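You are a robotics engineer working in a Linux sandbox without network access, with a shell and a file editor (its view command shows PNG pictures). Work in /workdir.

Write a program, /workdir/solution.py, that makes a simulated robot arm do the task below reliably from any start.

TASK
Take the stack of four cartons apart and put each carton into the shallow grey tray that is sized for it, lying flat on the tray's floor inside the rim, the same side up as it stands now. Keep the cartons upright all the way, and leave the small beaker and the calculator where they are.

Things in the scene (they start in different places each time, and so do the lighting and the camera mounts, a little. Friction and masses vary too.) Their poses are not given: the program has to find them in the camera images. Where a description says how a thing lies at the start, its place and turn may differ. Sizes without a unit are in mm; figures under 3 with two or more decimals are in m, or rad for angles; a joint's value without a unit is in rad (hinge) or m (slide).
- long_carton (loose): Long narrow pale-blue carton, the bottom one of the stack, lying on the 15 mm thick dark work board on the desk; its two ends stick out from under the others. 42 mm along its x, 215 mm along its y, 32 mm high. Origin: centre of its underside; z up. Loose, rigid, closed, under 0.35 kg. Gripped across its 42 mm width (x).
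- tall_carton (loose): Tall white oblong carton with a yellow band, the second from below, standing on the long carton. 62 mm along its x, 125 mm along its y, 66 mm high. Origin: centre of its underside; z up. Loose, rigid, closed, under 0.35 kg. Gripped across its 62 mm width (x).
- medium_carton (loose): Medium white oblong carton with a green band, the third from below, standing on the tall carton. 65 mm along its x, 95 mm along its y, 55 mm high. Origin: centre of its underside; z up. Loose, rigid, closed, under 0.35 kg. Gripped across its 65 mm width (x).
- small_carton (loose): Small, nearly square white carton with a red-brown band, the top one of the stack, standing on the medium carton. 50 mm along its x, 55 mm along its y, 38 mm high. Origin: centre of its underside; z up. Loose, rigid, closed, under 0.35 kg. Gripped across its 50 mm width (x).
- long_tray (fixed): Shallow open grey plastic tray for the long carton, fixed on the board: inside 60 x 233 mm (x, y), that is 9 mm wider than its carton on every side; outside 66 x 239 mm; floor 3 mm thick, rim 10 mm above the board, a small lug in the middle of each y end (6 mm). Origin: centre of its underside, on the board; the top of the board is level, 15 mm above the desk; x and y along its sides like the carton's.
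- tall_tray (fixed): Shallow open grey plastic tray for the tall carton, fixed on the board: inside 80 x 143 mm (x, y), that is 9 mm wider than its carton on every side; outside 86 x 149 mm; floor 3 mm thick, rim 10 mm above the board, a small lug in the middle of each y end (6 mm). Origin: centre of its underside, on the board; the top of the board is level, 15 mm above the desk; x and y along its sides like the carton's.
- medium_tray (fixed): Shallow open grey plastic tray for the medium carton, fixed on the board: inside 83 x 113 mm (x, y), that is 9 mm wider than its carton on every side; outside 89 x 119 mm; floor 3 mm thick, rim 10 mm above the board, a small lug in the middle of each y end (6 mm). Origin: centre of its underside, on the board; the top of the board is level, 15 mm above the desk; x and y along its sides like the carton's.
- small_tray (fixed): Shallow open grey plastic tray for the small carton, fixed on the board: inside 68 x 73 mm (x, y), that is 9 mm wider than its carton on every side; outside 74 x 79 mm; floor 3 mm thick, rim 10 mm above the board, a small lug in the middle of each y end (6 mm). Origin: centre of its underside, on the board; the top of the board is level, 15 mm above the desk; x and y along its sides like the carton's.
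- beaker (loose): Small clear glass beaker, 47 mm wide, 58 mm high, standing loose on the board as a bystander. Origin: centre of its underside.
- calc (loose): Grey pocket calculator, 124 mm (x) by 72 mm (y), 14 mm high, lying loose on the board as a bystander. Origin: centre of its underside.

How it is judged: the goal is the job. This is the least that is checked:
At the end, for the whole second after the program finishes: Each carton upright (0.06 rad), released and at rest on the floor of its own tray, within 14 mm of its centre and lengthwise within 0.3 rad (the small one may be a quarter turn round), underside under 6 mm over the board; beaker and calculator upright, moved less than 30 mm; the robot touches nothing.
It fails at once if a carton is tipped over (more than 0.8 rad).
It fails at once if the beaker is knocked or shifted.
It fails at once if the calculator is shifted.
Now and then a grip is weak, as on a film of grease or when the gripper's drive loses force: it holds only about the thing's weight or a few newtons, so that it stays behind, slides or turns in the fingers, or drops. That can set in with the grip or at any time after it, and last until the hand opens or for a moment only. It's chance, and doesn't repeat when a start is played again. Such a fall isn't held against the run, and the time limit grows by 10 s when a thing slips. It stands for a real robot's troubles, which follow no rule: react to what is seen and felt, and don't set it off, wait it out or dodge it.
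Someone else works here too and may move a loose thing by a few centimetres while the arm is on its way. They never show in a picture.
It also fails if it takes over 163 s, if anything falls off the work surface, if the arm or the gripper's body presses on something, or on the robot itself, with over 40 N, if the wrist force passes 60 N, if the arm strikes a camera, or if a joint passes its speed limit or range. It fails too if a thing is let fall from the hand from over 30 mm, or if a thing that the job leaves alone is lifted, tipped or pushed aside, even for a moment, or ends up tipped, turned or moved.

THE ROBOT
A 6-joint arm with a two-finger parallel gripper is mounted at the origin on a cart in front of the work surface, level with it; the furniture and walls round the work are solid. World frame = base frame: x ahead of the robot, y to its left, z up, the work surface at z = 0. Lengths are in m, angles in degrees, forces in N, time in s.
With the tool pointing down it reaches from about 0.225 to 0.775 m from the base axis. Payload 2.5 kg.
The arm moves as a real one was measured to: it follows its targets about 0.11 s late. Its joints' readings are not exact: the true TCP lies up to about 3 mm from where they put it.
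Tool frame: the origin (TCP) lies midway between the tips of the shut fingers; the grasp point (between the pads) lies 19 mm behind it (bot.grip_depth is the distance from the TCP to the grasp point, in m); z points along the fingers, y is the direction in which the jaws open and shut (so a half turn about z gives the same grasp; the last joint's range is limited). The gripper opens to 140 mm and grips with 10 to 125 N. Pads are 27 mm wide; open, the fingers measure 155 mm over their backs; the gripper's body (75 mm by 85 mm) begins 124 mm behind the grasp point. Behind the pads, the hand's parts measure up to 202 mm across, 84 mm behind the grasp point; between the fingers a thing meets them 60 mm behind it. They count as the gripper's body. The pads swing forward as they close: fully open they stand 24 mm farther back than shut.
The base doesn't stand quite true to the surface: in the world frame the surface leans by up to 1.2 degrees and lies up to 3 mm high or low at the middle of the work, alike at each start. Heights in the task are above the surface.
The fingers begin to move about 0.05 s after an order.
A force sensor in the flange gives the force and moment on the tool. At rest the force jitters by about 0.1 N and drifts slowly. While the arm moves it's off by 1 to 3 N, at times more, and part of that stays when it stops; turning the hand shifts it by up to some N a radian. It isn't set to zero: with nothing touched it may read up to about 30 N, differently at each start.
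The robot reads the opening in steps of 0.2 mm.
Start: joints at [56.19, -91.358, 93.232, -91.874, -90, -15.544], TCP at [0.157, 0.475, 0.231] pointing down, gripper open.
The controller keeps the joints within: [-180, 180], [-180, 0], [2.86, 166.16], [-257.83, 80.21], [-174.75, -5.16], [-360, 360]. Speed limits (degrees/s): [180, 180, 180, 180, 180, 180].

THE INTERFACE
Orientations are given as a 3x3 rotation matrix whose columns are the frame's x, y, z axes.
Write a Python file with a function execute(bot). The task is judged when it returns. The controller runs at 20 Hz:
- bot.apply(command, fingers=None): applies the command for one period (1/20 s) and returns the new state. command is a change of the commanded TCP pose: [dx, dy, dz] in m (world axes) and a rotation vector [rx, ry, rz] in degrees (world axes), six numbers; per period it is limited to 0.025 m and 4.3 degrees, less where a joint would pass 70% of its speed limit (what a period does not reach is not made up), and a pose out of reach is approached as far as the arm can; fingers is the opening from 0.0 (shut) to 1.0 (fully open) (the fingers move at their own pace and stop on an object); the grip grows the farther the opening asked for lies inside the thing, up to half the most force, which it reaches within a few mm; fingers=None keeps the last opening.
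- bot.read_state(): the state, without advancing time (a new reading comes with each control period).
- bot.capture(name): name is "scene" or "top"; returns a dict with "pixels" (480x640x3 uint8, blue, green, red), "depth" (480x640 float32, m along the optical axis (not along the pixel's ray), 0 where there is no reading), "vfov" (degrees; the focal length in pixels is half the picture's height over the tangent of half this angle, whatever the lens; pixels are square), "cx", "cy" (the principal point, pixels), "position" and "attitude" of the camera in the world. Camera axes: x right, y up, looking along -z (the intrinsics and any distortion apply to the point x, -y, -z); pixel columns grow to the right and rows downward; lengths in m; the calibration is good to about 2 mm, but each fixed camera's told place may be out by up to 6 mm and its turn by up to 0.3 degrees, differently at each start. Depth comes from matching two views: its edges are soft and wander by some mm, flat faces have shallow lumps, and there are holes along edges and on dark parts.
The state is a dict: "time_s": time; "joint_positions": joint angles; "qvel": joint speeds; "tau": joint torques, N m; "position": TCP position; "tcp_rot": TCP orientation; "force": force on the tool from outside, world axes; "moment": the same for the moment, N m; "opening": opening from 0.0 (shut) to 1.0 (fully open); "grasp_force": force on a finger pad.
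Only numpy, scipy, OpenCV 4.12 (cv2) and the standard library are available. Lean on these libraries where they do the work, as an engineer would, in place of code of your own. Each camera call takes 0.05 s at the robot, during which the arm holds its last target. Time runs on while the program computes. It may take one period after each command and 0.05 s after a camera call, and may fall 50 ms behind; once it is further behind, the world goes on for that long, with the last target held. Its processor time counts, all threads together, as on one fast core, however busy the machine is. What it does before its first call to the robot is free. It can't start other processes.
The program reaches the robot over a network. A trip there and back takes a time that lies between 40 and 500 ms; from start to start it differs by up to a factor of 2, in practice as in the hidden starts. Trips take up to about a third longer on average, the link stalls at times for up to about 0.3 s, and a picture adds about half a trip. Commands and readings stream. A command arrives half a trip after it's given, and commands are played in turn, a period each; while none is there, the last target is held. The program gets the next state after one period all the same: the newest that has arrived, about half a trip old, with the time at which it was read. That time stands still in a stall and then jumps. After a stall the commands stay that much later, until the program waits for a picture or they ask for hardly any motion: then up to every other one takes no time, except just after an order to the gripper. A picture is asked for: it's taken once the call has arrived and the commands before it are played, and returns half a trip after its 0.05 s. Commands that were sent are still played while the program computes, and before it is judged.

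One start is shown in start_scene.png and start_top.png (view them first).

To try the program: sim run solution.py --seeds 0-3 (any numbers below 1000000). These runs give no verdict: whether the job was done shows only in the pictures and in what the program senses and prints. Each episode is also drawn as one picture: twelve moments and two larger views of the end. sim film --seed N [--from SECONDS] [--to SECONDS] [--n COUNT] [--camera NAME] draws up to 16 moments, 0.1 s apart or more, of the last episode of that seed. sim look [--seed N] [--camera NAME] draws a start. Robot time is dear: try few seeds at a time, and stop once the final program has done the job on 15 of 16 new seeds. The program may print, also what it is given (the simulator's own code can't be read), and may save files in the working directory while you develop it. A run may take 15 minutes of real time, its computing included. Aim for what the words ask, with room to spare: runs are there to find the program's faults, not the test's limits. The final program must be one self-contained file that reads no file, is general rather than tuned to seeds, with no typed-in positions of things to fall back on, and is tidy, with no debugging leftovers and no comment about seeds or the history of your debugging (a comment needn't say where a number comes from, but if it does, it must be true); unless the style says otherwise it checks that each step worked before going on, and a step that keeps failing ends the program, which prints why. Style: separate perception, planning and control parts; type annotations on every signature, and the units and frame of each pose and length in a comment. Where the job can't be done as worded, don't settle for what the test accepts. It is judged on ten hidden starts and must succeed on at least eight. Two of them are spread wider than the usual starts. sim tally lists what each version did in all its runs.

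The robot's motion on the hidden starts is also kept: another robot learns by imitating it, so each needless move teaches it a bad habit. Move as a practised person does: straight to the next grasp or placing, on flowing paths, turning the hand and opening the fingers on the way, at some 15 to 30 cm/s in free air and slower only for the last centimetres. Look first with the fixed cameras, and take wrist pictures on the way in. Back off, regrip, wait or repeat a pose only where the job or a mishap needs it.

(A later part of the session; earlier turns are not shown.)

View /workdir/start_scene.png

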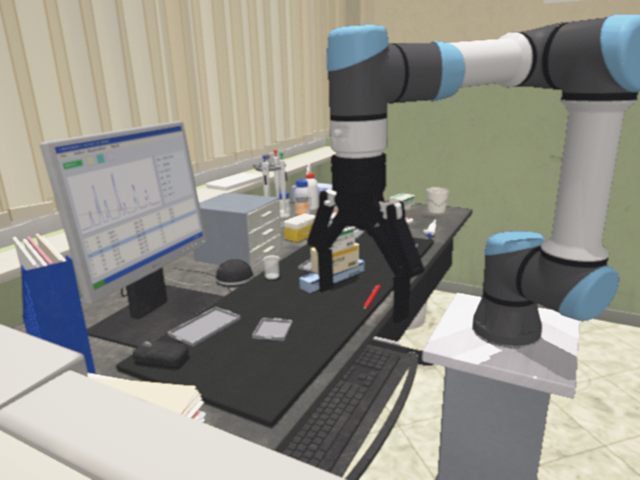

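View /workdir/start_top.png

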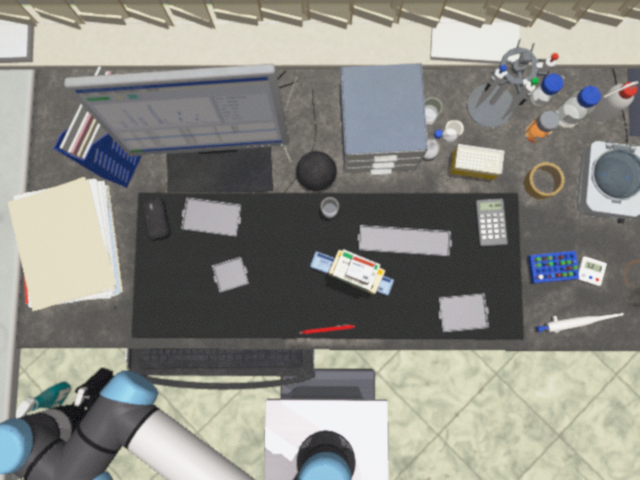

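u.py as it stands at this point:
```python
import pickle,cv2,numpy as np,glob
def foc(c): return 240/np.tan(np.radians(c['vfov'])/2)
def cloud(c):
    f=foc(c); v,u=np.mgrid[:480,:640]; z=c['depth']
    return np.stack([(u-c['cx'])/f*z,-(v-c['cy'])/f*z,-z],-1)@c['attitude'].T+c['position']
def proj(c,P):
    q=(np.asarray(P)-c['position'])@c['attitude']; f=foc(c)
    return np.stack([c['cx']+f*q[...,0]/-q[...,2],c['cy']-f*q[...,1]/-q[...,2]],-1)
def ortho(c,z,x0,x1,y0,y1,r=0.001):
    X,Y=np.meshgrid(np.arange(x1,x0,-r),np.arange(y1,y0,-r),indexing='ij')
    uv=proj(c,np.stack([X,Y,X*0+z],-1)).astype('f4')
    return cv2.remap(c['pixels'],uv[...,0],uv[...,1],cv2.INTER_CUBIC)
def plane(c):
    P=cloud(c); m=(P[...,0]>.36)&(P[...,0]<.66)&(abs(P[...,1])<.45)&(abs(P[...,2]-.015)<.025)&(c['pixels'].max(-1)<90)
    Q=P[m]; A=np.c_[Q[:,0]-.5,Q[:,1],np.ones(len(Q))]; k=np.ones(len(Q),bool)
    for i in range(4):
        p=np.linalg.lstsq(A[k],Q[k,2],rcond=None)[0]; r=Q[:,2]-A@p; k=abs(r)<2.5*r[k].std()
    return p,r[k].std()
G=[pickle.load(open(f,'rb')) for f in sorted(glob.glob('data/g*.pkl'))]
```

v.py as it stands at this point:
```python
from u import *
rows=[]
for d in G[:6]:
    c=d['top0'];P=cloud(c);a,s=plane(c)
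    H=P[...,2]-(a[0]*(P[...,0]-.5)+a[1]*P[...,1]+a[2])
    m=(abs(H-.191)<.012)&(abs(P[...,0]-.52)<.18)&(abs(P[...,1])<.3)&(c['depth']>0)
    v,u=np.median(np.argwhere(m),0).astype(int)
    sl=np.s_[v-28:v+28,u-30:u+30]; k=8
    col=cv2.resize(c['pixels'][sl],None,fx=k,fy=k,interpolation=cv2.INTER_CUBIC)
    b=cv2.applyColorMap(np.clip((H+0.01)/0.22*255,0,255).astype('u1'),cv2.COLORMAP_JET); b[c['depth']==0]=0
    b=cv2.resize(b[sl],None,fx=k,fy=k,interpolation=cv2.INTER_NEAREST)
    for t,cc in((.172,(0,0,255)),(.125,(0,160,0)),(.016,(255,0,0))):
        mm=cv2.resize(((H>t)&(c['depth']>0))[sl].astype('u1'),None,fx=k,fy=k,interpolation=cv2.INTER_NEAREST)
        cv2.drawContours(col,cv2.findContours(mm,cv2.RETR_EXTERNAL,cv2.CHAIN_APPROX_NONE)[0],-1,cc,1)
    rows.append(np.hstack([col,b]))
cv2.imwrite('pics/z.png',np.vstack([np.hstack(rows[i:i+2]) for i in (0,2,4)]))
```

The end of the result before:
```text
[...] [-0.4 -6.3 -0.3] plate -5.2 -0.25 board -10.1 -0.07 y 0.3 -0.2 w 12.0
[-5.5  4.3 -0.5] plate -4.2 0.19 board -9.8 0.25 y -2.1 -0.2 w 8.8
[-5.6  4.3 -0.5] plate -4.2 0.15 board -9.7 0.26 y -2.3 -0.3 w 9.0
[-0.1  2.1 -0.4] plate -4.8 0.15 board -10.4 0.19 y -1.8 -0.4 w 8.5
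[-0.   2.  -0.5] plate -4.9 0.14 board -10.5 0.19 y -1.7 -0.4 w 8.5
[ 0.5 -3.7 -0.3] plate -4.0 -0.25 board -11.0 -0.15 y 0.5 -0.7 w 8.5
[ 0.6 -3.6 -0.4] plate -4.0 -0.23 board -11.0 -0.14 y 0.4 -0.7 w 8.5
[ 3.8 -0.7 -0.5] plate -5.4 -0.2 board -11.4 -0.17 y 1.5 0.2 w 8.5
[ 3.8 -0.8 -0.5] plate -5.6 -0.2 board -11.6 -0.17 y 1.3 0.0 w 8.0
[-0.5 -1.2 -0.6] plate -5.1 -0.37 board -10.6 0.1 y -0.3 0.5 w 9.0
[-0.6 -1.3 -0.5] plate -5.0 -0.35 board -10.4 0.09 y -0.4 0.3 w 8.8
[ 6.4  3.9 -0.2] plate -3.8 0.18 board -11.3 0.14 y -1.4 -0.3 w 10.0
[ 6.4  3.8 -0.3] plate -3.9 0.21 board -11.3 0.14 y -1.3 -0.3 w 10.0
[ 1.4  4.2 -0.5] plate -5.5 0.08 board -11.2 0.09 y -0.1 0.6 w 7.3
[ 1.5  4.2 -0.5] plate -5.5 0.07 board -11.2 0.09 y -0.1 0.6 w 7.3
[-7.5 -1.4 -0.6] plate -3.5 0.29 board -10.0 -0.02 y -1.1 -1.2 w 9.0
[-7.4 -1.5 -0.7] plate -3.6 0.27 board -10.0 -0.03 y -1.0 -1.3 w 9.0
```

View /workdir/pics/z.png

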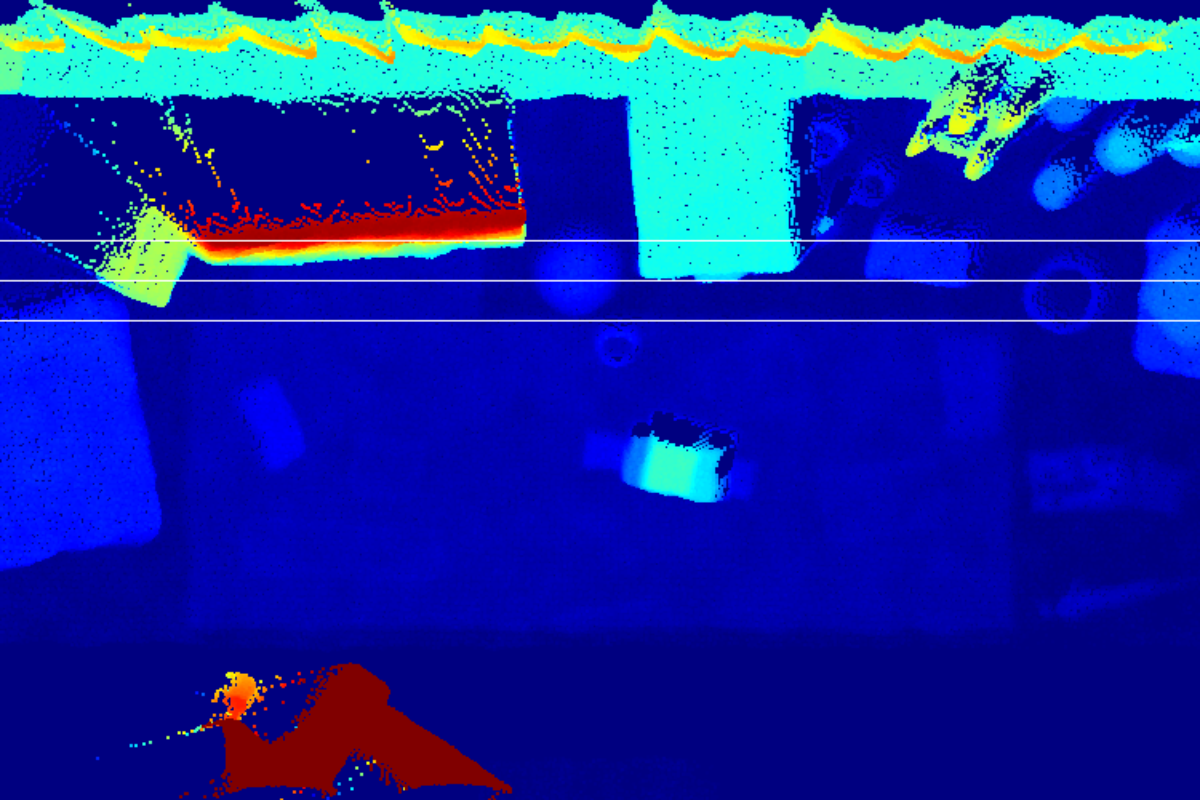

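```bash
cd /workdir; cat > rec.py <<'E'
import pickle,glob,time,numpy as np
class Rec:
    def __init__(s,bot): s.b=bot; s.grip_depth=bot.grip_depth; s.log=[]; s.pics=[]; s.tag=''
    def read_state(s): return s.b.read_state()
    def apply(s,c,fingers=None):
        st=s.b.apply(c,fingers); s.log.append((np.array(c),fingers,st,s.tag)); return st
    def capture(s,n):
        c=s.b.capture(n); s.pics.append((n,c,len(s.log),s.b.read_state())); return c
    def save(s,pre):
        k=len(glob.glob('/workdir/data/%s*.pkl'%pre)); pickle.dump((s.log,s.pics),open('/workdir/data/%s%03d.pkl'%(pre,k),'wb')); print('saved',pre,k)
E
cat > exp.py <<'E'
import sys; sys.path.insert(0,'/workdir')
import numpy as np,cv2
from rec import Rec
from scipy.spatial.transform import Rotation as Ro
def cloud(c):
    f=240/np.tan(np.radians(c['vfov'])/2); v,u=np.mgrid[:480,:640]; z=c['depth']
    return np.stack([(u-c['cx'])/f*z,-(v-c['cy'])/f*z,-z],-1)@c['attitude'].T+c['position']
def execute(b):
    bot=Rec(b)
    try: run(bot)
    finally: bot.save('e')
def run(bot):
    s=bot.read_state(); p=s['position'].copy(); R=s['tcp_rot'].copy()
    n=np.array([-.019,-.005,1]);n/=np.linalg.norm(n)
    zb=lambda q:.015+.019*(q[0]-.5)+.005*q[1]
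    def go(xy,h,hd,v=.25,f=None):
        nonlocal p,R
        q=np.array([xy[0],xy[1],zb(xy)+h]); l=np.array([np.cos(hd),np.sin(hd),0]);l-=n*(l@n);l/=np.linalg.norm(l)
        R2=np.c_[l,np.cross(-n,l),-n]; rv=Ro.from_matrix(R2@R.T).as_rotvec(degrees=True)
        N=int(max(np.linalg.norm(q-p)/v*1.5,np.linalg.norm(rv)/50)*20)+3
        t=np.linspace(0,1,N+1); w=np.diff(t*t*(3-2*t))
        for k in w: bot.apply(np.r_[(q-p)*k,rv*k],f)
        p=q;R=R2
    def wait(N,f=None):
        for i in range(N): s=bot.apply(np.zeros(6),f)
        return s
    spots=[(.51,.33),(.6,-.14),(.51,-.36),(.40,.33)]
    hd0=np.arctan2(R[1,0],R[0,0])
    for k,(w,h,top) in enumerate([(50,.038,.191),(65,.055,.153),(62,.066,.098),(42,.032,.032)]):
        c=bot.capture('top'); bot.capture('scene'); P=cloud(c)+[-.0047,-.0022,-.0076]
        H=P[...,2]-zb(np.moveaxis(P,-1,0))
        m=(abs(H-top)<.012)&(abs(P[...,0]-.53)<.06)&(abs(P[...,1]+.09)<.13)&(c['depth']>0)
        m=cv2.morphologyEx(m.astype('u1'),cv2.MORPH_OPEN,np.ones((3,3)))>0
        Q=P[m][:,:2]; xy=Q.mean(0); hd=np.radians(80); print(xy,m.sum())
        z=top-h+.015
        go(p,.24 if k==0 else .2,hd0,f=(w+40)/140)
        go(xy,max(top+.03,.2),hd); go(xy,top+.02,hd); bot.capture('top'); bot.capture('scene')
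        go(xy,z,hd,.1); wait(4); bot.tag='close%d'%k
        wait(8,(w+3)/140)
        for dw in (1,0,-.5,-1,-1.5,-2,-3) if k<2 else (-1,):
            s=wait(8,(w+dw)/140); print(dw,round(s['opening']*140,2),round(s['grasp_force'],1))
        s=wait(8,(w-1)/140); print(-1,round(s['opening']*140,2),round(s['grasp_force'],1))
        bot.tag='lift%d'%k
        go(xy,max(z+.05,.13),hd,.1); wait(6); t=np.array(spots[k]); hd0=np.radians([88,110,95,88][k])
        go(t,max(z+.05,.13),hd0); go(t,.06,hd0); bot.capture('top'); bot.capture('scene')
        go(t,.027,hd0,.1); wait(6); bot.tag='push%d'%k; f0=bot.read_state()['force']
        for i in range(36):
            s=bot.apply([0,0,-.0005,0,0,0]); p[2]-=.0005; F=s['force']-f0
            print('%.1f:%.1f'%((s['position'][2]-zb(t))*1e3,F[2]),end=' ')
            if F[2]>18: break
        s=wait(8); print('end',s['force']-f0,(s['position'][2]-zb(t))*1e3,(p[2]-zb(t))*1e3); bot.tag='open%d'%k
        wait(10,(w+20)/140); bot.tag=''
        if k==1: go(t,.2,hd0); go((.5,-.33),.2,hd0)
    go(t,.15,hd0); go((.3,.4),.2,hd0); bot.capture('top'); bot.capture('scene')
E
sim run exp.py --seeds 0; ls pics
```

```text
seed 0: stopped at 57.76 s: the force at the wrist passed 60 N (57.76 s, 0.43 s of it while the program computed)
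  peaks (forces smoothed over 0.04 s; joint_speed as a share of its limit): {'wrist_N': 61.04, 'joint_speed': 0.31}
  printed:
    [ 0.50879318 -0.08949175] 482
    1 51.29 9.6
    0 50.63 18.5
    -0.5 50.46 23.3
    -1 50.13 28.3
    -1.5 49.8 33.5
    -2 49.47 38.8
    -3 48.8 49.7
    -1 49.3 40.6
    27.4:-0.3 27.1:0.0 27.0:0.7 27.0:0.3 26.9:0.6 26.8:0.6 26.4:0.5 26.1:0.3 25.5:0.0 25.1:5.5 24.8:10.0 24.6:14.3 24.4:17.3 24.3:19.9 end [-3.05463213  4.59525843 18.63677665] 21.699144768534108 19.999999999999996
    [ 0.50652196 -0.10153199] 945
    1 66.07 0.2
    0 65.24 5.9
    -0.5 65.24 5.9
    -1 64.91 12.4
    -1.5 64.74 19.2
    -2 64.41 26.4
    -3 64.24 33.8
    -1 63.74 49.1
    27.1:0.1 27.0:-0.0 27.0:0.2 26.9:0.2 26.9:0.4 26.9:0.4 26.5:0.2 26.2:0.2 25.6:0.5 25.1:5.4 24.9:12.6 24.9:18.2 end [-13.24849272   5.26542715  43.59976858] 24.216023659454475 20.999999999999996
    [ 0.50977092 -0.09582534] 1090
    -1 61.92 41.6
    -1 61.92 41.6
    28.9:0.9 28.9:0.8 28.9:0.9 28.9:0.7 28.9:0.8 28.9:-1.9 28.8:0.9 28.6:9.4 28.4:16.0 28.2:11.8 27.8:11.6 27.4:11.6 26.9:10.8 26.7:13.2 26.1:13.5 25.7:11.6 25.4:13.8 24.9:14.3 24.6:14.5 24.6:14.5 24.6:14.5 23.1:18.6 end [-3.7537979  -6.6798937  20.34923902] 20.598981766988953 15.999999999999993
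    [ 0.51549904 -0.08621186] 1222
    saved e 0
seed 0 drawn, picture: /workdir/pics/film_13_0.png
1 run
all.png
film_13_0.png
look_1.png
look_2.png
z.png
```

View /workdir/pics/film_13_0.png

```bash
cd /workdir; cat > v.py <<'E'
from u import *
log,pics=pickle.load(open('data/e000.pkl','rb'))
T=[p[1]['pixels'][130:380,110:560] for p in pics if p[0]=='top'];S=[p[1]['pixels'][130:380,110:560] for p in pics if p[0]=='scene']
print(len(T))
cv2.imwrite('pics/z.png',np.vstack([np.hstack([T[i],S[i],T[i+1],S[i+1]]) for i in range(0,len(T)-1,2)]))
np.set_printoptions(precision=1,suppress=True,linewidth=200)
p=np.array([0.1567135 , 0.47481071, 0.23119296])
cmd=p+np.cumsum([l[0][:3] for l in log],0)
for i,l in enumerate(log):
    s=l[2]
    if l[3] in('push1','open1','push0','open0') or i>len(log)-14 or (l[3]=='close1' and i%2==0): print(i,l[3],round(s['time_s'],2),cmd[i]*1e3,s['position']*1e3,s['force'],s['moment']*10,l[1] and round(l[1]*140,1),round(s['opening']*140,1),round(s['grasp_force'],1))
E
python3 v.py
```

View /workdir/pics/z.png

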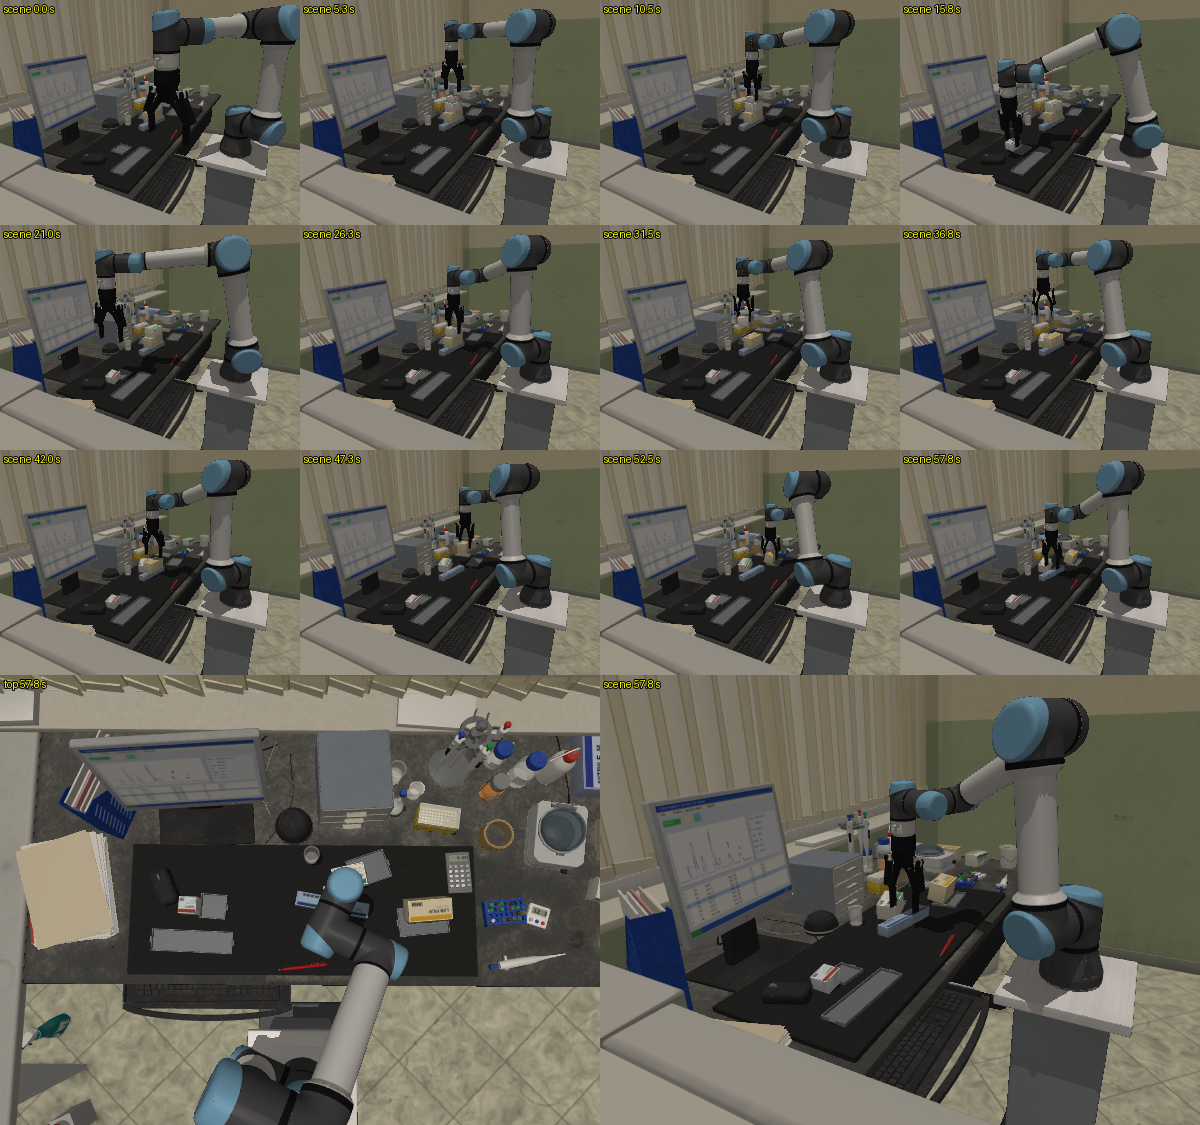

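```text
11
297 push0 16.94 [510.  330.   43.3] [509.8 329.9  44.2] [  2.1   8.9 -16.4] [ 2.4 -1.8 -0.9] None 49.3 40.2
298 push0 16.98 [510.  330.   42.8] [509.9 330.   44. ] [  2.1   8.9 -16.2] [ 2.5 -1.7 -0.8] None 49.3 40.2
299 push0 17.04 [510.  330.   42.3] [509.9 330.   43.8] [  1.9   8.8 -15.5] [ 2.5 -1.7 -0.8] None 49.3 40.2
300 push0 17.07 [510.  330.   41.8] [509.9 330.   43.8] [  2.1   9.5 -15.9] [ 2.5 -1.8 -0.9] None 49.3 40.2
301 push0 17.13 [510.  330.   41.3] [510.  330.   43.8] [  2.3   9.1 -15.6] [ 2.4 -1.8 -0.9] None 49.3 40.2
302 push0 17.19 [510.  330.   40.8] [510.  330.   43.6] [  2.3   9.2 -15.6] [ 2.6 -1.8 -0.8] None 49.3 40.2
303 push0 17.24 [510.  330.   40.3] [510.  330.   43.3] [  2.2   9.1 -15.7] [ 2.5 -1.7 -0.8] None 49.3 40.2
304 push0 17.28 [510.  330.   39.8] [510.  330.   42.9] [  2.3   9.4 -15.9] [ 2.4 -1.7 -0.8] None 49.3 40.2
305 push0 17.34 [510.  330.   39.3] [510.  330.   42.3] [  2.3   9.  -16.1] [ 2.5 -1.7 -0.8] None 49.3 40.2
306 push0 17.39 [510.  330.   38.8] [510.  330.   41.9] [  0.9   9.  -10.7] [ 2.9  4.7 -1.2] None 49.3 40.7
307 push0 17.44 [510.  330.   38.3] [510.  330.2  41.7] [-1.8  9.  -6.2] [ 1.9 12.7 -1.6] None 49.3 41.2
308 push0 17.49 [510.  330.   37.8] [510.  330.3  41.5] [-3.7  8.9 -1.8] [ 1.3 20.  -2.1] None 49.3 41.7
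309 push0 17.53 [510.  330.   37.3] [510.  330.4  41.3] [-5.3  9.2  1.1] [ 0.9 25.8 -2.4] None 49.3 42.0
310 push0 17.57 [510.  330.   36.8] [510.  330.5  41.1] [-6.8  9.7  3.7] [ 0.8 30.5 -2.7] None 49.3 42.2
311 push0 17.64 [510.  330.   36.8] [510.  330.7  40.8] [-9.2  9.9 10.1] [ 0.8 40.2 -3.3] None 49.3 42.8
312 push0 17.69 [510.  330.   36.8] [510.  330.8  40.5] [-11.5  10.5  14.5] [ 0.6 47.4 -3.8] None 49.3 43.2
313 push0 17.73 [510.  330.   36.8] [510.  330.9  40.4] [-12.7  11.1  16.8] [ 1.1 51.  -4.1] None 49.3 43.5
314 push0 17.79 [510.  330.   36.8] [510.8 330.8  39.8] [ 0.6 10.8  1.5] [ 3.   5.1 -1.7] None 49.3 25.2
315 push0 17.84 [510.  330.   36.8] [510.9 330.8  39.1] [ 0.8 13.2 -0.4] [ 9.9  2.6 -1.5] None 49.3 19.4
316 push0 17.89 [510.  330.   36.8] [510.9 330.8  38.7] [ 0.9 13.7  0.7] [11.7  2.4 -1.6] None 49.3 19.2
317 push0 17.93 [510.  330.   36.8] [510.9 330.9  38.6] [ 0.6 13.8  1.3] [11.7  4.4 -1.8] None 49.3 19.2
318 push0 17.98 [510.  330.   36.8] [510.9 330.9  38.5] [-0.2 13.6  2.5] [11.   5.9 -1.8] None 49.3 19.3
319 open0 18.03 [510.  330.   36.8] [510.9 330.9  38.5] [-0.  13.2  2.5] [10.8  6.2 -1.9] 70.0 49.3 19.3
320 open0 18.1 [510.  330.   36.8] [510.9 330.9  38.5] [ 0.  13.1  2.3] [10.8  6.3 -1.8] 70.0 49.3 19.3
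321 open0 18.14 [510.  330.   36.8] [510.9 330.9  38.5] [-0.1 13.1  2.8] [10.7  6.3 -1.9] 70.0 49.3 19.3
322 open0 18.19 [510.  330.   36.8] [510.9 330.9  38.5] [-0.2 13.2  2.6] [10.8  6.4 -1.9] 70.0 49.3 19.3
323 open0 18.22 [510.  330.   36.8] [510.9 330.9  38.5] [-0.  13.2  2.5] [10.8  6.3 -1.9] 70.0 49.3 19.3
324 open0 18.28 [510.  330.   36.8] [510.6 330.5  38.1] [  3.2   9.4 -16.5] [ 2.3 -2.  -0.9] 70.0 55.3 0.0
325 open0 18.33 [510.  330.   36.8] [510.1 330.1  37.2] [  2.5   8.7 -15.9] [ 2.3 -1.6 -0.8] 70.0 67.4 0.0
326 open0 18.39 [510.  330.   36.8] [510.  330.   36.9] [  2.3   8.8 -15.5] [ 2.5 -1.7 -0.9] 70.0 69.9 0.0
327 open0 18.42 [510.  330.   36.8] [510.  330.   36.9] [  2.3   9.  -15.7] [ 2.3 -1.7 -0.8] 70.0 70.1 0.0
328 open0 18.48 [510.  330.   36.8] [510.  330.   36.9] [  2.2   8.9 -15.6] [ 2.4 -1.8 -0.8] 70.0 70.1 0.0
438 close1 25.69 [ 506.5 -101.5  127.6] [ 506.5 -101.5  128.7] [  3.1   9.7 -15.1] [ 2.4 -1.9 -0.9] 68.0 104.9 0.0
440 close1 25.79 [ 506.5 -101.5  127.6] [ 506.5 -101.5  127.8] [  3.3   9.7 -14.7] [ 2.5 -2.  -1. ] 68.0 104.9 0.0
442 close1 25.89 [ 506.5 -101.5  127.6] [ 506.5 -101.5  127.6] [  3.3  10.  -14.6] [ 2.5 -1.9 -0.9] 68.0 104.9 0.0
444 close1 25.99 [ 506.5 -101.5  127.6] [ 506.5 -101.5  127.6] [  3.3   9.6 -15. ] [ 2.6 -1.8 -1. ] 68.0 84.8 0.0
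446 close1 26.09 [ 506.5 -101.5  127.6] [ 506.6 -101.6  127.7] [  3.4   9.4 -14.7] [ 2.5 -2.1 -0.9] 66.0 68.1 0.0
448 close1 26.19 [ 506.5 -101.5  127.6] [ 506.5 -101.5  127.6] [  3.1   9.7 -14.9] [ 2.4 -1.8 -0.9] 66.0 68.1 0.0
450 close1 26.28 [ 506.5 -101.5  127.6] [ 506.5 -101.5  127.6] [  3.2   9.6 -14.8] [ 2.5 -1.9 -0.9] 66.0 68.1 0.0
452 close1 26.39 [ 506.5 -101.5  127.6] [ 506.6 -101.5  127.6] [  3.6   9.7 -14.5] [ 2.3 -3.1 -1. ] 66.0 66.1 0.2
454 close1 26.49 [ 506.5 -101.5  127.6] [ 506.6 -101.5  127.6] [  3.6   9.6 -14.8] [ 2.3 -3.  -1. ] 65.0 66.1 0.2
456 close1 26.59 [ 506.5 -101.5  127.6] [ 506.6 -101.5  127.6] [  3.3   9.1 -14.8] [ 2.4 -3.  -0.9] 65.0 66.1 0.2
458 close1 26.69 [ 506.5 -101.5  127.6] [ 506.6 -101.5  127.6] [  3.6   9.5 -14.7] [ 2.2 -2.9 -0.9] 65.0 66.1 0.2
460 close1 26.79 [ 506.5 -101.5  127.6] [ 506.6 -101.5  127.7] [  3.5   9.4 -14.4] [ 2.5 -3.1 -1.1] 65.0 65.2 5.9
462 close1 26.87 [ 506.5 -101.5  127.6] [ 506.6 -101.6  127.7] [  3.5   9.1 -14.2] [ 2.5 -3.2 -1.1] 64.5 65.2 5.9
464 close1 26.92 [ 506.5 -101.5  127.6] [ 506.6 -101.5  127.7] [  3.7   9.2 -14.2] [ 2.5 -3.2 -1. ] 64.5 65.2 5.9
466 close1 26.92 [ 506.5 -101.5  127.6] [ 506.6 -101.5  127.7] [  3.7   9.2 -14.2] [ 2.5 -3.2 -1. ] 64.5 65.2 5.9
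468 close1 27.19 [ 506.5 -101.5  127.6] [ 506.6 -101.6  127.7] [  3.5   9.2 -14. ] [ 2.4 -3.2 -1.1] 64.5 65.2 5.9
470 close1 27.29 [ 506.5 -101.5  127.6] [ 506.6 -101.6  127.7] [  3.8   9.4 -12.4] [ 3.2 -2.4 -1.4] 64.0 64.9 11.2
472 close1 27.39 [ 506.5 -101.5  127.6] [ 506.6 -101.6  127.8] [  3.4   9.6 -13.7] [ 2.9 -2.3 -1.3] 64.0 64.9 12.4
474 close1 27.49 [ 506.5 -101.5  127.6] [ 506.6 -101.6  127.8] [  3.8   9.6 -13.4] [ 3.  -2.3 -1.3] 64.0 64.9 12.4
476 close1 27.59 [ 506.5 -101.5  127.6] [ 506.6 -101.6  127.8] [  3.7   9.5 -13.4] [ 3.  -2.4 -1.3] 64.0 64.9 12.4
478 close1 27.68 [ 506.5 -101.5  127.6] [ 506.6 -101.6  127.8] [  3.    9.6 -11. ] [ 3.5 -0.5 -1.8] 63.5 64.7 16.5
480 close1 27.78 [ 506.5 -101.5  127.6] [ 506.6 -101.6  127.8] [  3.3   9.7 -12.7] [ 3.4 -1.3 -1.5] 63.5 64.7 19.2
482 close1 27.88 [ 506.5 -101.5  127.6] [ 506.6 -101.6  127.8] [  3.2   9.6 -12.9] [ 3.4 -1.4 -1.4] 63.5 64.7 19.2
484 close1 27.97 [ 506.5 -101.5  127.6] [ 506.6 -101.6  127.8] [  3.    9.4 -12.9] [ 3.3 -1.4 -1.4] 63.5 64.7 19.2
486 close1 28.09 [ 506.5 -101.5  127.6] [ 506.7 -101.6  127.8] [  3.3   9.8 -11. ] [ 4.4 -0.4 -1.6] 63.0 64.4 25.3
488 close1 28.19 [ 506.5 -101.5  127.6] [ 506.7 -101.6  127.9] [  2.8   9.6 -11.5] [ 4.  -0.4 -1.6] 63.0 64.4 26.4
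490 close1 28.29 [ 506.5 -101.5  127.6] [ 506.7 -101.6  127.9] [  3.2  10.  -11.5] [ 3.9 -0.4 -1.5] 63.0 64.4 26.4
492 close1 28.37 [ 506.5 -101.5  127.6] [ 506.7 -101.6  127.9] [  2.9   9.7 -11.7] [ 3.9 -0.4 -1.6] 63.0 64.4 26.4
494 close1 28.42 [ 506.5 -101.5  127.6] [ 506.7 -101.6  127.9] [  2.8  10.  -11.4] [ 3.9 -0.3 -1.6] 62.0 64.4 26.4
496 close1 28.42 [ 506.5 -101.5  127.6] [ 506.7 -101.6  127.9] [  2.8  10.  -11.4] [ 3.9 -0.3 -1.6] 62.0 64.4 26.4
498 close1 28.68 [ 506.5 -101.5  127.6] [ 506.7 -101.6  127.9] [  2.7   9.9 -11. ] [ 4.4  0.7 -1.7] 62.0 64.2 33.8
500 close1 28.77 [ 506.5 -101.5  127.6] [ 506.7 -101.6  127.9] [  2.8  10.1 -11.1] [ 4.4  0.7 -1.7] 62.0 64.2 33.8
502 close1 28.88 [ 506.5 -101.5  127.6] [ 506.7 -101.6  127.9] [  3.1   9.6 -10.8] [ 4.4  0.7 -1.7] 64.0 64.2 33.8
504 close1 28.99 [ 506.5 -101.5  127.6] [ 506.7 -101.6  128. ] [ 2.5  9.9 -8.9] [ 5.4  3.1 -1.8] 64.0 63.7 49.1
506 close1 29.07 [ 506.5 -101.5  127.6] [ 506.7 -101.6  128. ] [ 2.6  9.8 -9.2] [ 5.4  2.9 -1.9] 64.0 63.7 49.1
508 close1 29.19 [ 506.5 -101.5  127.6] [ 506.7 -101.6  128. ] [ 2.1  9.8 -9.1] [ 5.3  3.  -1.9] 64.0 63.7 49.1
582 push1 33.71 [ 600.  -140.    42.7] [ 599.9 -139.9   43.3] [ -1.4   8.5 -16.3] [ 2.9 -0.6 -0.8] None 64.2 31.4
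583 push1 33.75 [ 600.  -140.    42.2] [ 599.9 -139.9   43.2] [ -1.4   8.5 -16.4] [ 2.8 -0.4 -0.7] None 64.2 31.4
584 push1 33.82 [ 600.  -140.    41.7] [ 599.9 -140.    43.2] [ -1.4   8.7 -16.1] [ 2.9 -0.4 -0.8] None 64.2 31.4
585 push1 33.87 [ 600.  -140.    41.2] [ 599.9 -140.    43.1] [ -1.8   8.8 -16.1] [ 2.9 -0.4 -0.8] None 64.2 31.4
586 push1 33.92 [ 600.  -140.    40.7] [ 600.  -140.    43.1] [ -1.8   8.3 -15.9] [ 2.9 -0.5 -0.8] None 64.2 31.4
587 push1 33.95 [ 600.  -140.    40.2] [ 600.  -140.    43.1] [ -1.7   8.6 -15.9] [ 2.9 -0.5 -0.8] None 64.2 31.4
588 push1 34.01 [ 600.  -140.    39.7] [ 600.  -140.    42.7] [ -1.4   8.4 -16.1] [ 2.9 -0.5 -0.8] None 64.2 31.4
589 push1 34.05 [ 600.  -140.    39.2] [ 600.  -140.    42.4] [ -1.6   8.7 -16.1] [ 2.9 -0.5 -0.8] None 64.2 31.4
590 push1 34.12 [ 600.  -140.    38.7] [ 600.  -140.    41.8] [ -1.6   8.7 -15.9] [ 2.9 -0.5 -0.8] None 64.2 31.4
591 push1 34.17 [ 600.  -140.    38.2] [ 600.  -140.    41.3] [ -2.5   9.1 -10.9] [ 4.1  2.8 -0.8] None 64.2 31.8
592 push1 34.22 [ 600.  -140.    37.7] [ 600.1 -140.1   41.1] [-6.5 10.5 -3.7] [ 8.6 15.8 -0.8] None 64.2 32.2
593 push1 34.26 [ 600.  -140.    37.2] [ 600.1 -140.1   41.1] [-8.6 11.1  1.9] [11.3 23.6 -0.8] None 64.2 32.5
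594 push1 34.32 [ 600.  -140.    37.2] [ 600.2 -140.2   40.9] [-11.6  12.3   8.4] [15.3 34.5 -0.8] None 64.2 32.9
595 push1 34.37 [ 600.  -140.    37.2] [ 600.2 -140.2   40.8] [-14.   13.   15.3] [18.6 43.8 -0.7] None 64.2 33.2
596 push1 34.42 [ 600.  -140.    37.2] [ 600.3 -140.2   40.7] [-17.3  14.   21.4] [21.9 53.4 -0.7] None 64.2 33.6
597 push1 34.46 [ 600.  -140.    37.2] [ 600.3 -140.3   40.6] [-19.5  14.9  26.7] [24.8 61.4 -0.8] None 64.2 33.9
598 push1 34.52 [ 600.  -140.    37.2] [ 600.7 -140.4   40.5] [-9.6 11.9 23.7] [14.  30.2  1.6] None 64.2 32.6
599 push1 34.58 [ 600.  -140.    37.2] [ 601.2 -140.6   40.4] [-13.8  12.8  26.3] [17.7 41.1  0.8] None 64.2 32.9
600 push1 34.61 [ 600.  -140.    37.2] [ 601.2 -140.6   40.4] [-14.4  13.3  26.9] [18.2 42.4  0.8] None 64.2 32.9
601 push1 34.67 [ 600.  -140.    37.2] [ 601.2 -140.6   40.4] [-14.6  13.6  27.3] [18.6 43.2  0.7] None 64.2 33.0
602 open1 34.72 [ 600.  -140.    37.2] [ 601.2 -140.6   40.4] [-14.7  13.4  27.4] [18.5 43.3  0.8] 85.0 64.2 33.0
603 open1 34.77 [ 600.  -140.    37.2] [ 601.2 -140.6   40.4] [-14.6  13.6  27. ] [18.5 43.4  0.8] 85.0 64.2 33.0
604 open1 34.82 [ 600.  -140.    37.2] [ 601.2 -140.6   40.4] [-14.8  13.3  27.1] [18.6 43.4  0.8] 85.0 64.2 33.0
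605 open1 34.87 [ 600.  -140.    37.2] [ 601.2 -140.6   40.4] [-14.6  13.5  27.3] [18.5 43.4  0.7] 85.0 64.2 33.0
606 open1 34.91 [ 600.  -140.    37.2] [ 601.2 -140.6   40.4] [-14.5  13.5  27.3] [18.6 43.4  0.8] 85.0 64.2 33.0
607 open1 34.97 [ 600.  -140.    37.2] [ 600.9 -140.4   39.2] [  0.6   9.  -14.3] [ 3.8 -4.  -0.8] 85.0 72.2 0.0
608 open1 35.02 [ 600.  -140.    37.2] [ 600.4 -140.1   38.1] [ -1.4   8.9 -15.5] [ 3.  -1.3 -0.6] 85.0 83.5 0.7
609 open1 35.05 [ 600.  -140.    37.2] [ 600.3 -140.1   37.8] [  0.4   8.7 -12.6] [ 1.9 -4.2 -0.3] 85.0 84.8 1.2
610 open1 35.11 [ 600.  -140.    37.2] [ 600.4 -140.1   37.7] [  0.8   9.1 -12.3] [ 2.4 -4.  -0.4] 85.0 85.0 1.2
611 open1 35.17 [ 600.  -140.    37.2] [ 600.4 -140.1   37.7] [  0.3   9.1 -12.3] [ 2.4 -3.9 -0.4] 85.0 85.0 1.2
972  56.31 [515.5 -86.2  90. ] [515.8 -86.3 154.6] [  3.7   9.6 -16.3] [ 2.5 -2.  -0.9] None 82.0 0.0
973  56.36 [515.5 -86.2  82.3] [515.8 -86.3 143.7] [  4.4   9.7 -15. ] [ 2.5 -2.1 -1. ] None 82.0 0.0
974  56.4 [515.5 -86.2  75.9] [515.7 -86.3 134.6] [  3.6   9.7 -15.3] [ 2.5 -2.1 -1. ] None 82.0 0.0
975  56.46 [515.5 -86.2  71. ] [515.7 -86.3 122. ] [  2.9   9.3 -15.2] [ 2.4 -1.9 -0.9] None 82.0 0.0
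976  56.51 [515.5 -86.2  67.9] [515.7 -86.3 111.6] [  4.2   9.  -15.1] [ 2.4 -2.2 -1. ] None 82.0 0.0
977  56.55 [515.5 -86.2  66.9] [515.6 -86.3 103.4] [  4.5   9.5 -16. ] [ 2.5 -2.  -1. ] None 82.0 0.0
978  57.33 [515.5 -86.2  66.3] [515.6 -86.1  67.1] [  1.3  10.7 -11.5] [ 6.1  2.5 -0.6] None 82.0 2.0
979  57.38 [515.5 -86.2  64.8] [515.6 -86.1  67.1] [  1.2  10.8 -11.3] [ 6.1  2.4 -0.7] None 82.0 2.0
980  57.42 [515.5 -86.2  62.5] [515.6 -86.1  67.1] [  1.1  10.7 -11.4] [ 6.   2.3 -0.7] None 82.0 2.0
981  57.48 [515.5 -86.2  59.5] [515.6 -86.1  67.1] [  1.3  10.8 -11.2] [ 6.1  2.4 -0.6] None 82.0 2.0
982  57.53 [515.5 -86.2  56.1] [515.6 -86.1  67. ] [  0.8  11.1 -10.4] [ 6.7  3.1 -0.5] None 82.0 2.3
983  57.58 [515.5 -86.2  52.3] [515.6 -86.1  66.7] [ 0.3 11.6 -7.5] [ 8.8  5.3 -0.3] None 82.0 3.8
984  57.62 [515.5 -86.2  48.4] [515.7 -86.1  66.3] [-2.7 13.  -2.8] [12.4  9.9  0. ] None 82.0 6.9
```

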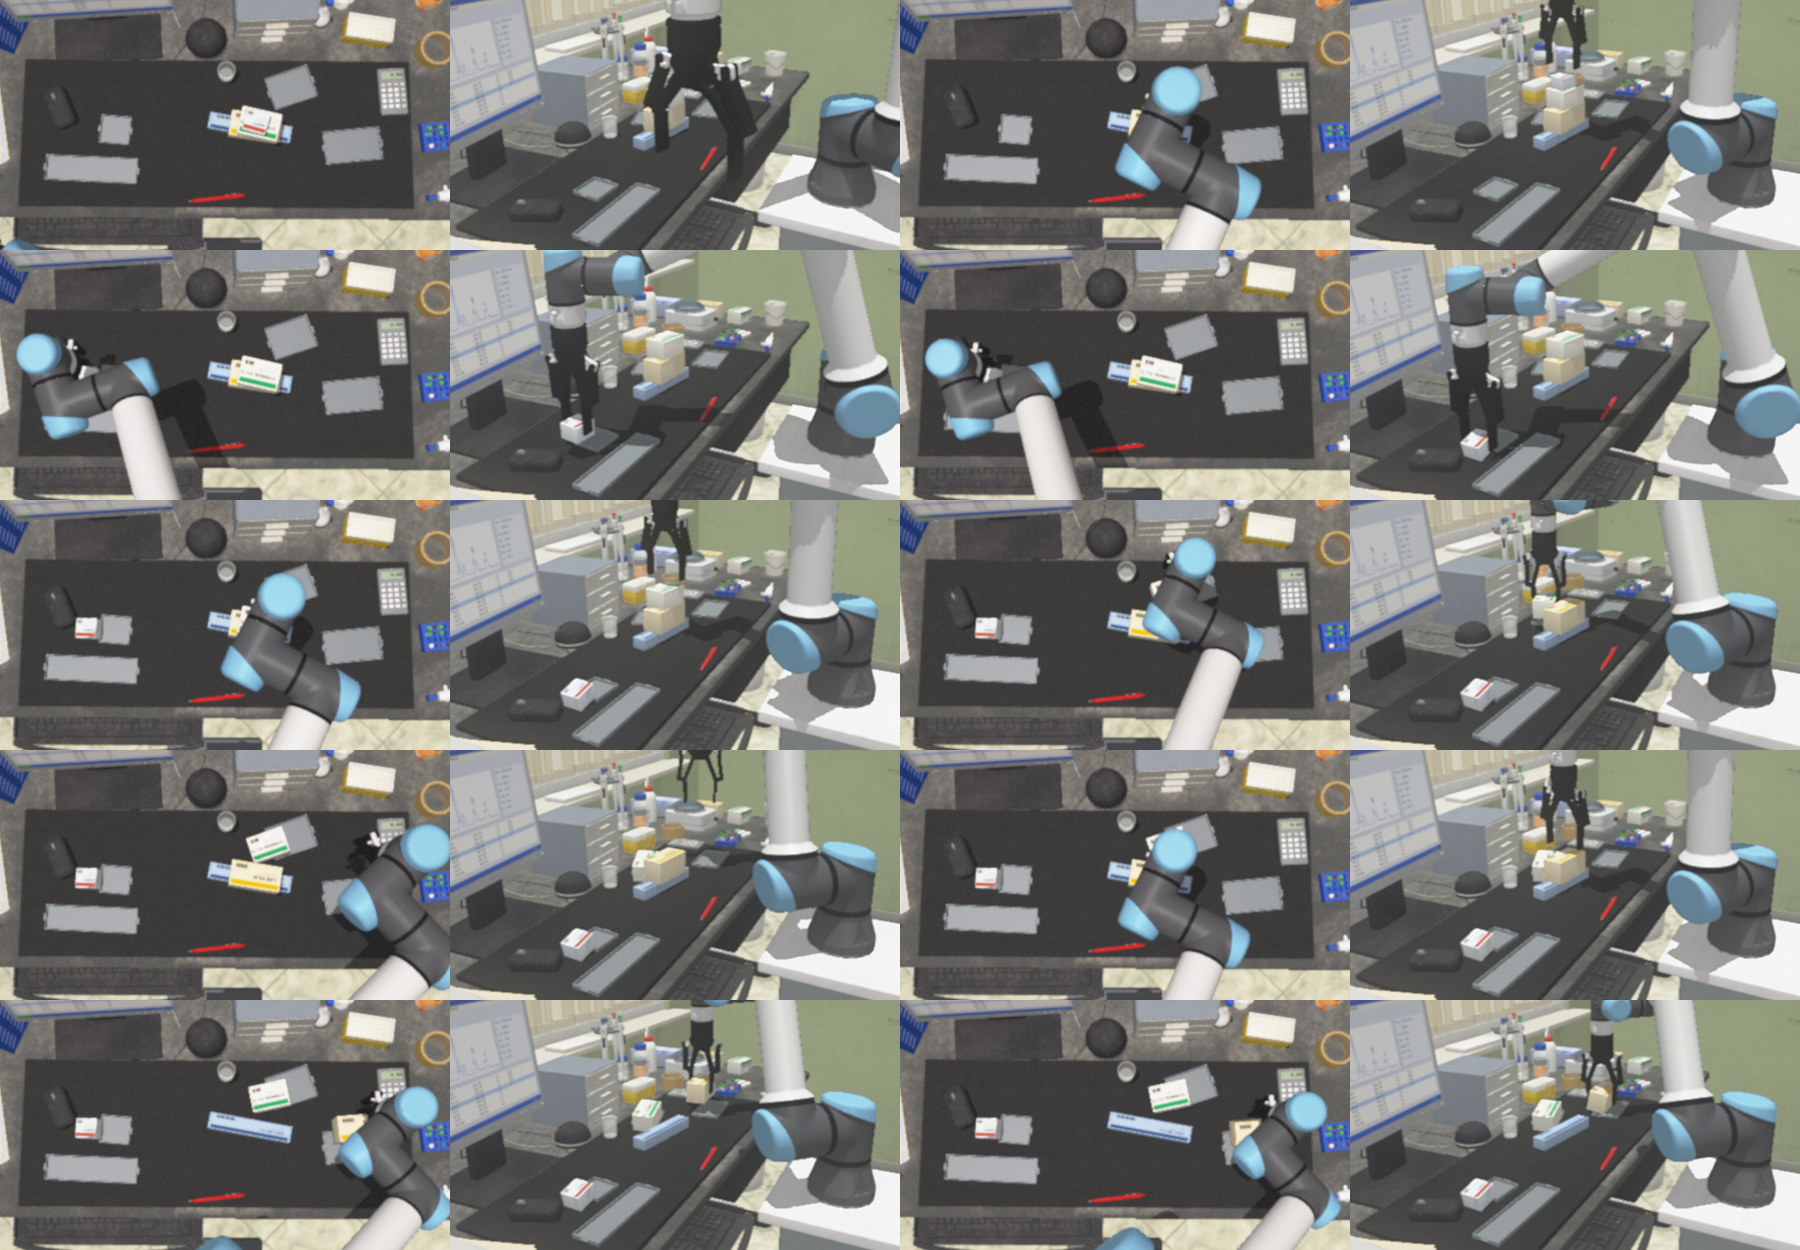

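```bash
cd /workdir; cat > v.py <<'E'
from u import *
log,pics=pickle.load(open('data/e000.pkl','rb'))
T=[p[1] for p in pics if p[0]=='top']
def rect(c,xy,hd,z,r=.0004):
    l=np.array([np.cos(hd),np.sin(hd)]);j=np.array([-l[1],l[0]])
    a,b=np.meshgrid(np.arange(-.12,.12,r),np.arange(-.048,.048,r))
    P=xy+a[...,None]*l+b[...,None]*j
    uv=proj(c,np.dstack([P,a*0+z])).astype('f4')
    return cv2.remap(c['pixels'],uv[...,0],uv[...,1],cv2.INTER_CUBIC)
rows=[]
for c,xy,hd,z in [(T[0],(.5088,-.0895),77,.191),(T[3],(.5065,-.1015),77,.153),(T[6],(.5098,-.0958),80,.098),(T[9],(.5155,-.0862),80,.032)]:
    o=rect(c,np.array(xy)+[.0047,.0022],np.radians(hd),z+.0226)
    f=o.astype('f4')+8;B,Gc,R=np.moveaxis(f/f.mean(-1,keepdims=True),-1,0)
    ch=[R-Gc,Gc-R,(R+Gc)/2-B,B-R][len(rows)]
    print(ch.max(),np.median(ch[100:140,250:350]))
    for k in range(0,600,25): cv2.line(o,(k,0),(k,8),(0,0,255))
    for k in range(20,240,25): cv2.line(o,(0,k),(8,k),(0,0,255))
    rows.append(np.hstack([o,cv2.cvtColor(np.clip(ch*200+30,0,255).astype('u1'),cv2.COLOR_GRAY2BGR)]))
cv2.imwrite('pics/z.png',np.vstack(rows))
d=G[0]
for k in('top0','top2','top3'):
    H=cloud(d[k])[...,2]; m=(abs(H-.213)<.015)&(d[k]['depth']>0); m[:200]=0;m[300:]=0;m[:,:300]=0;m[:,420:]=0; print(np.argwhere(m).mean(0),m.sum())
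E
python3 v.py
```

View /workdir/pics/z.png

```text
0.9291339 0.0
1.125 -0.012448072
1.423077 0.11924684
0.6086956 0.14452559
[250.15429688 365.09765625] 512
[250.30460922 365.25651303] 499
[250.92475248 365.30693069] 505
```

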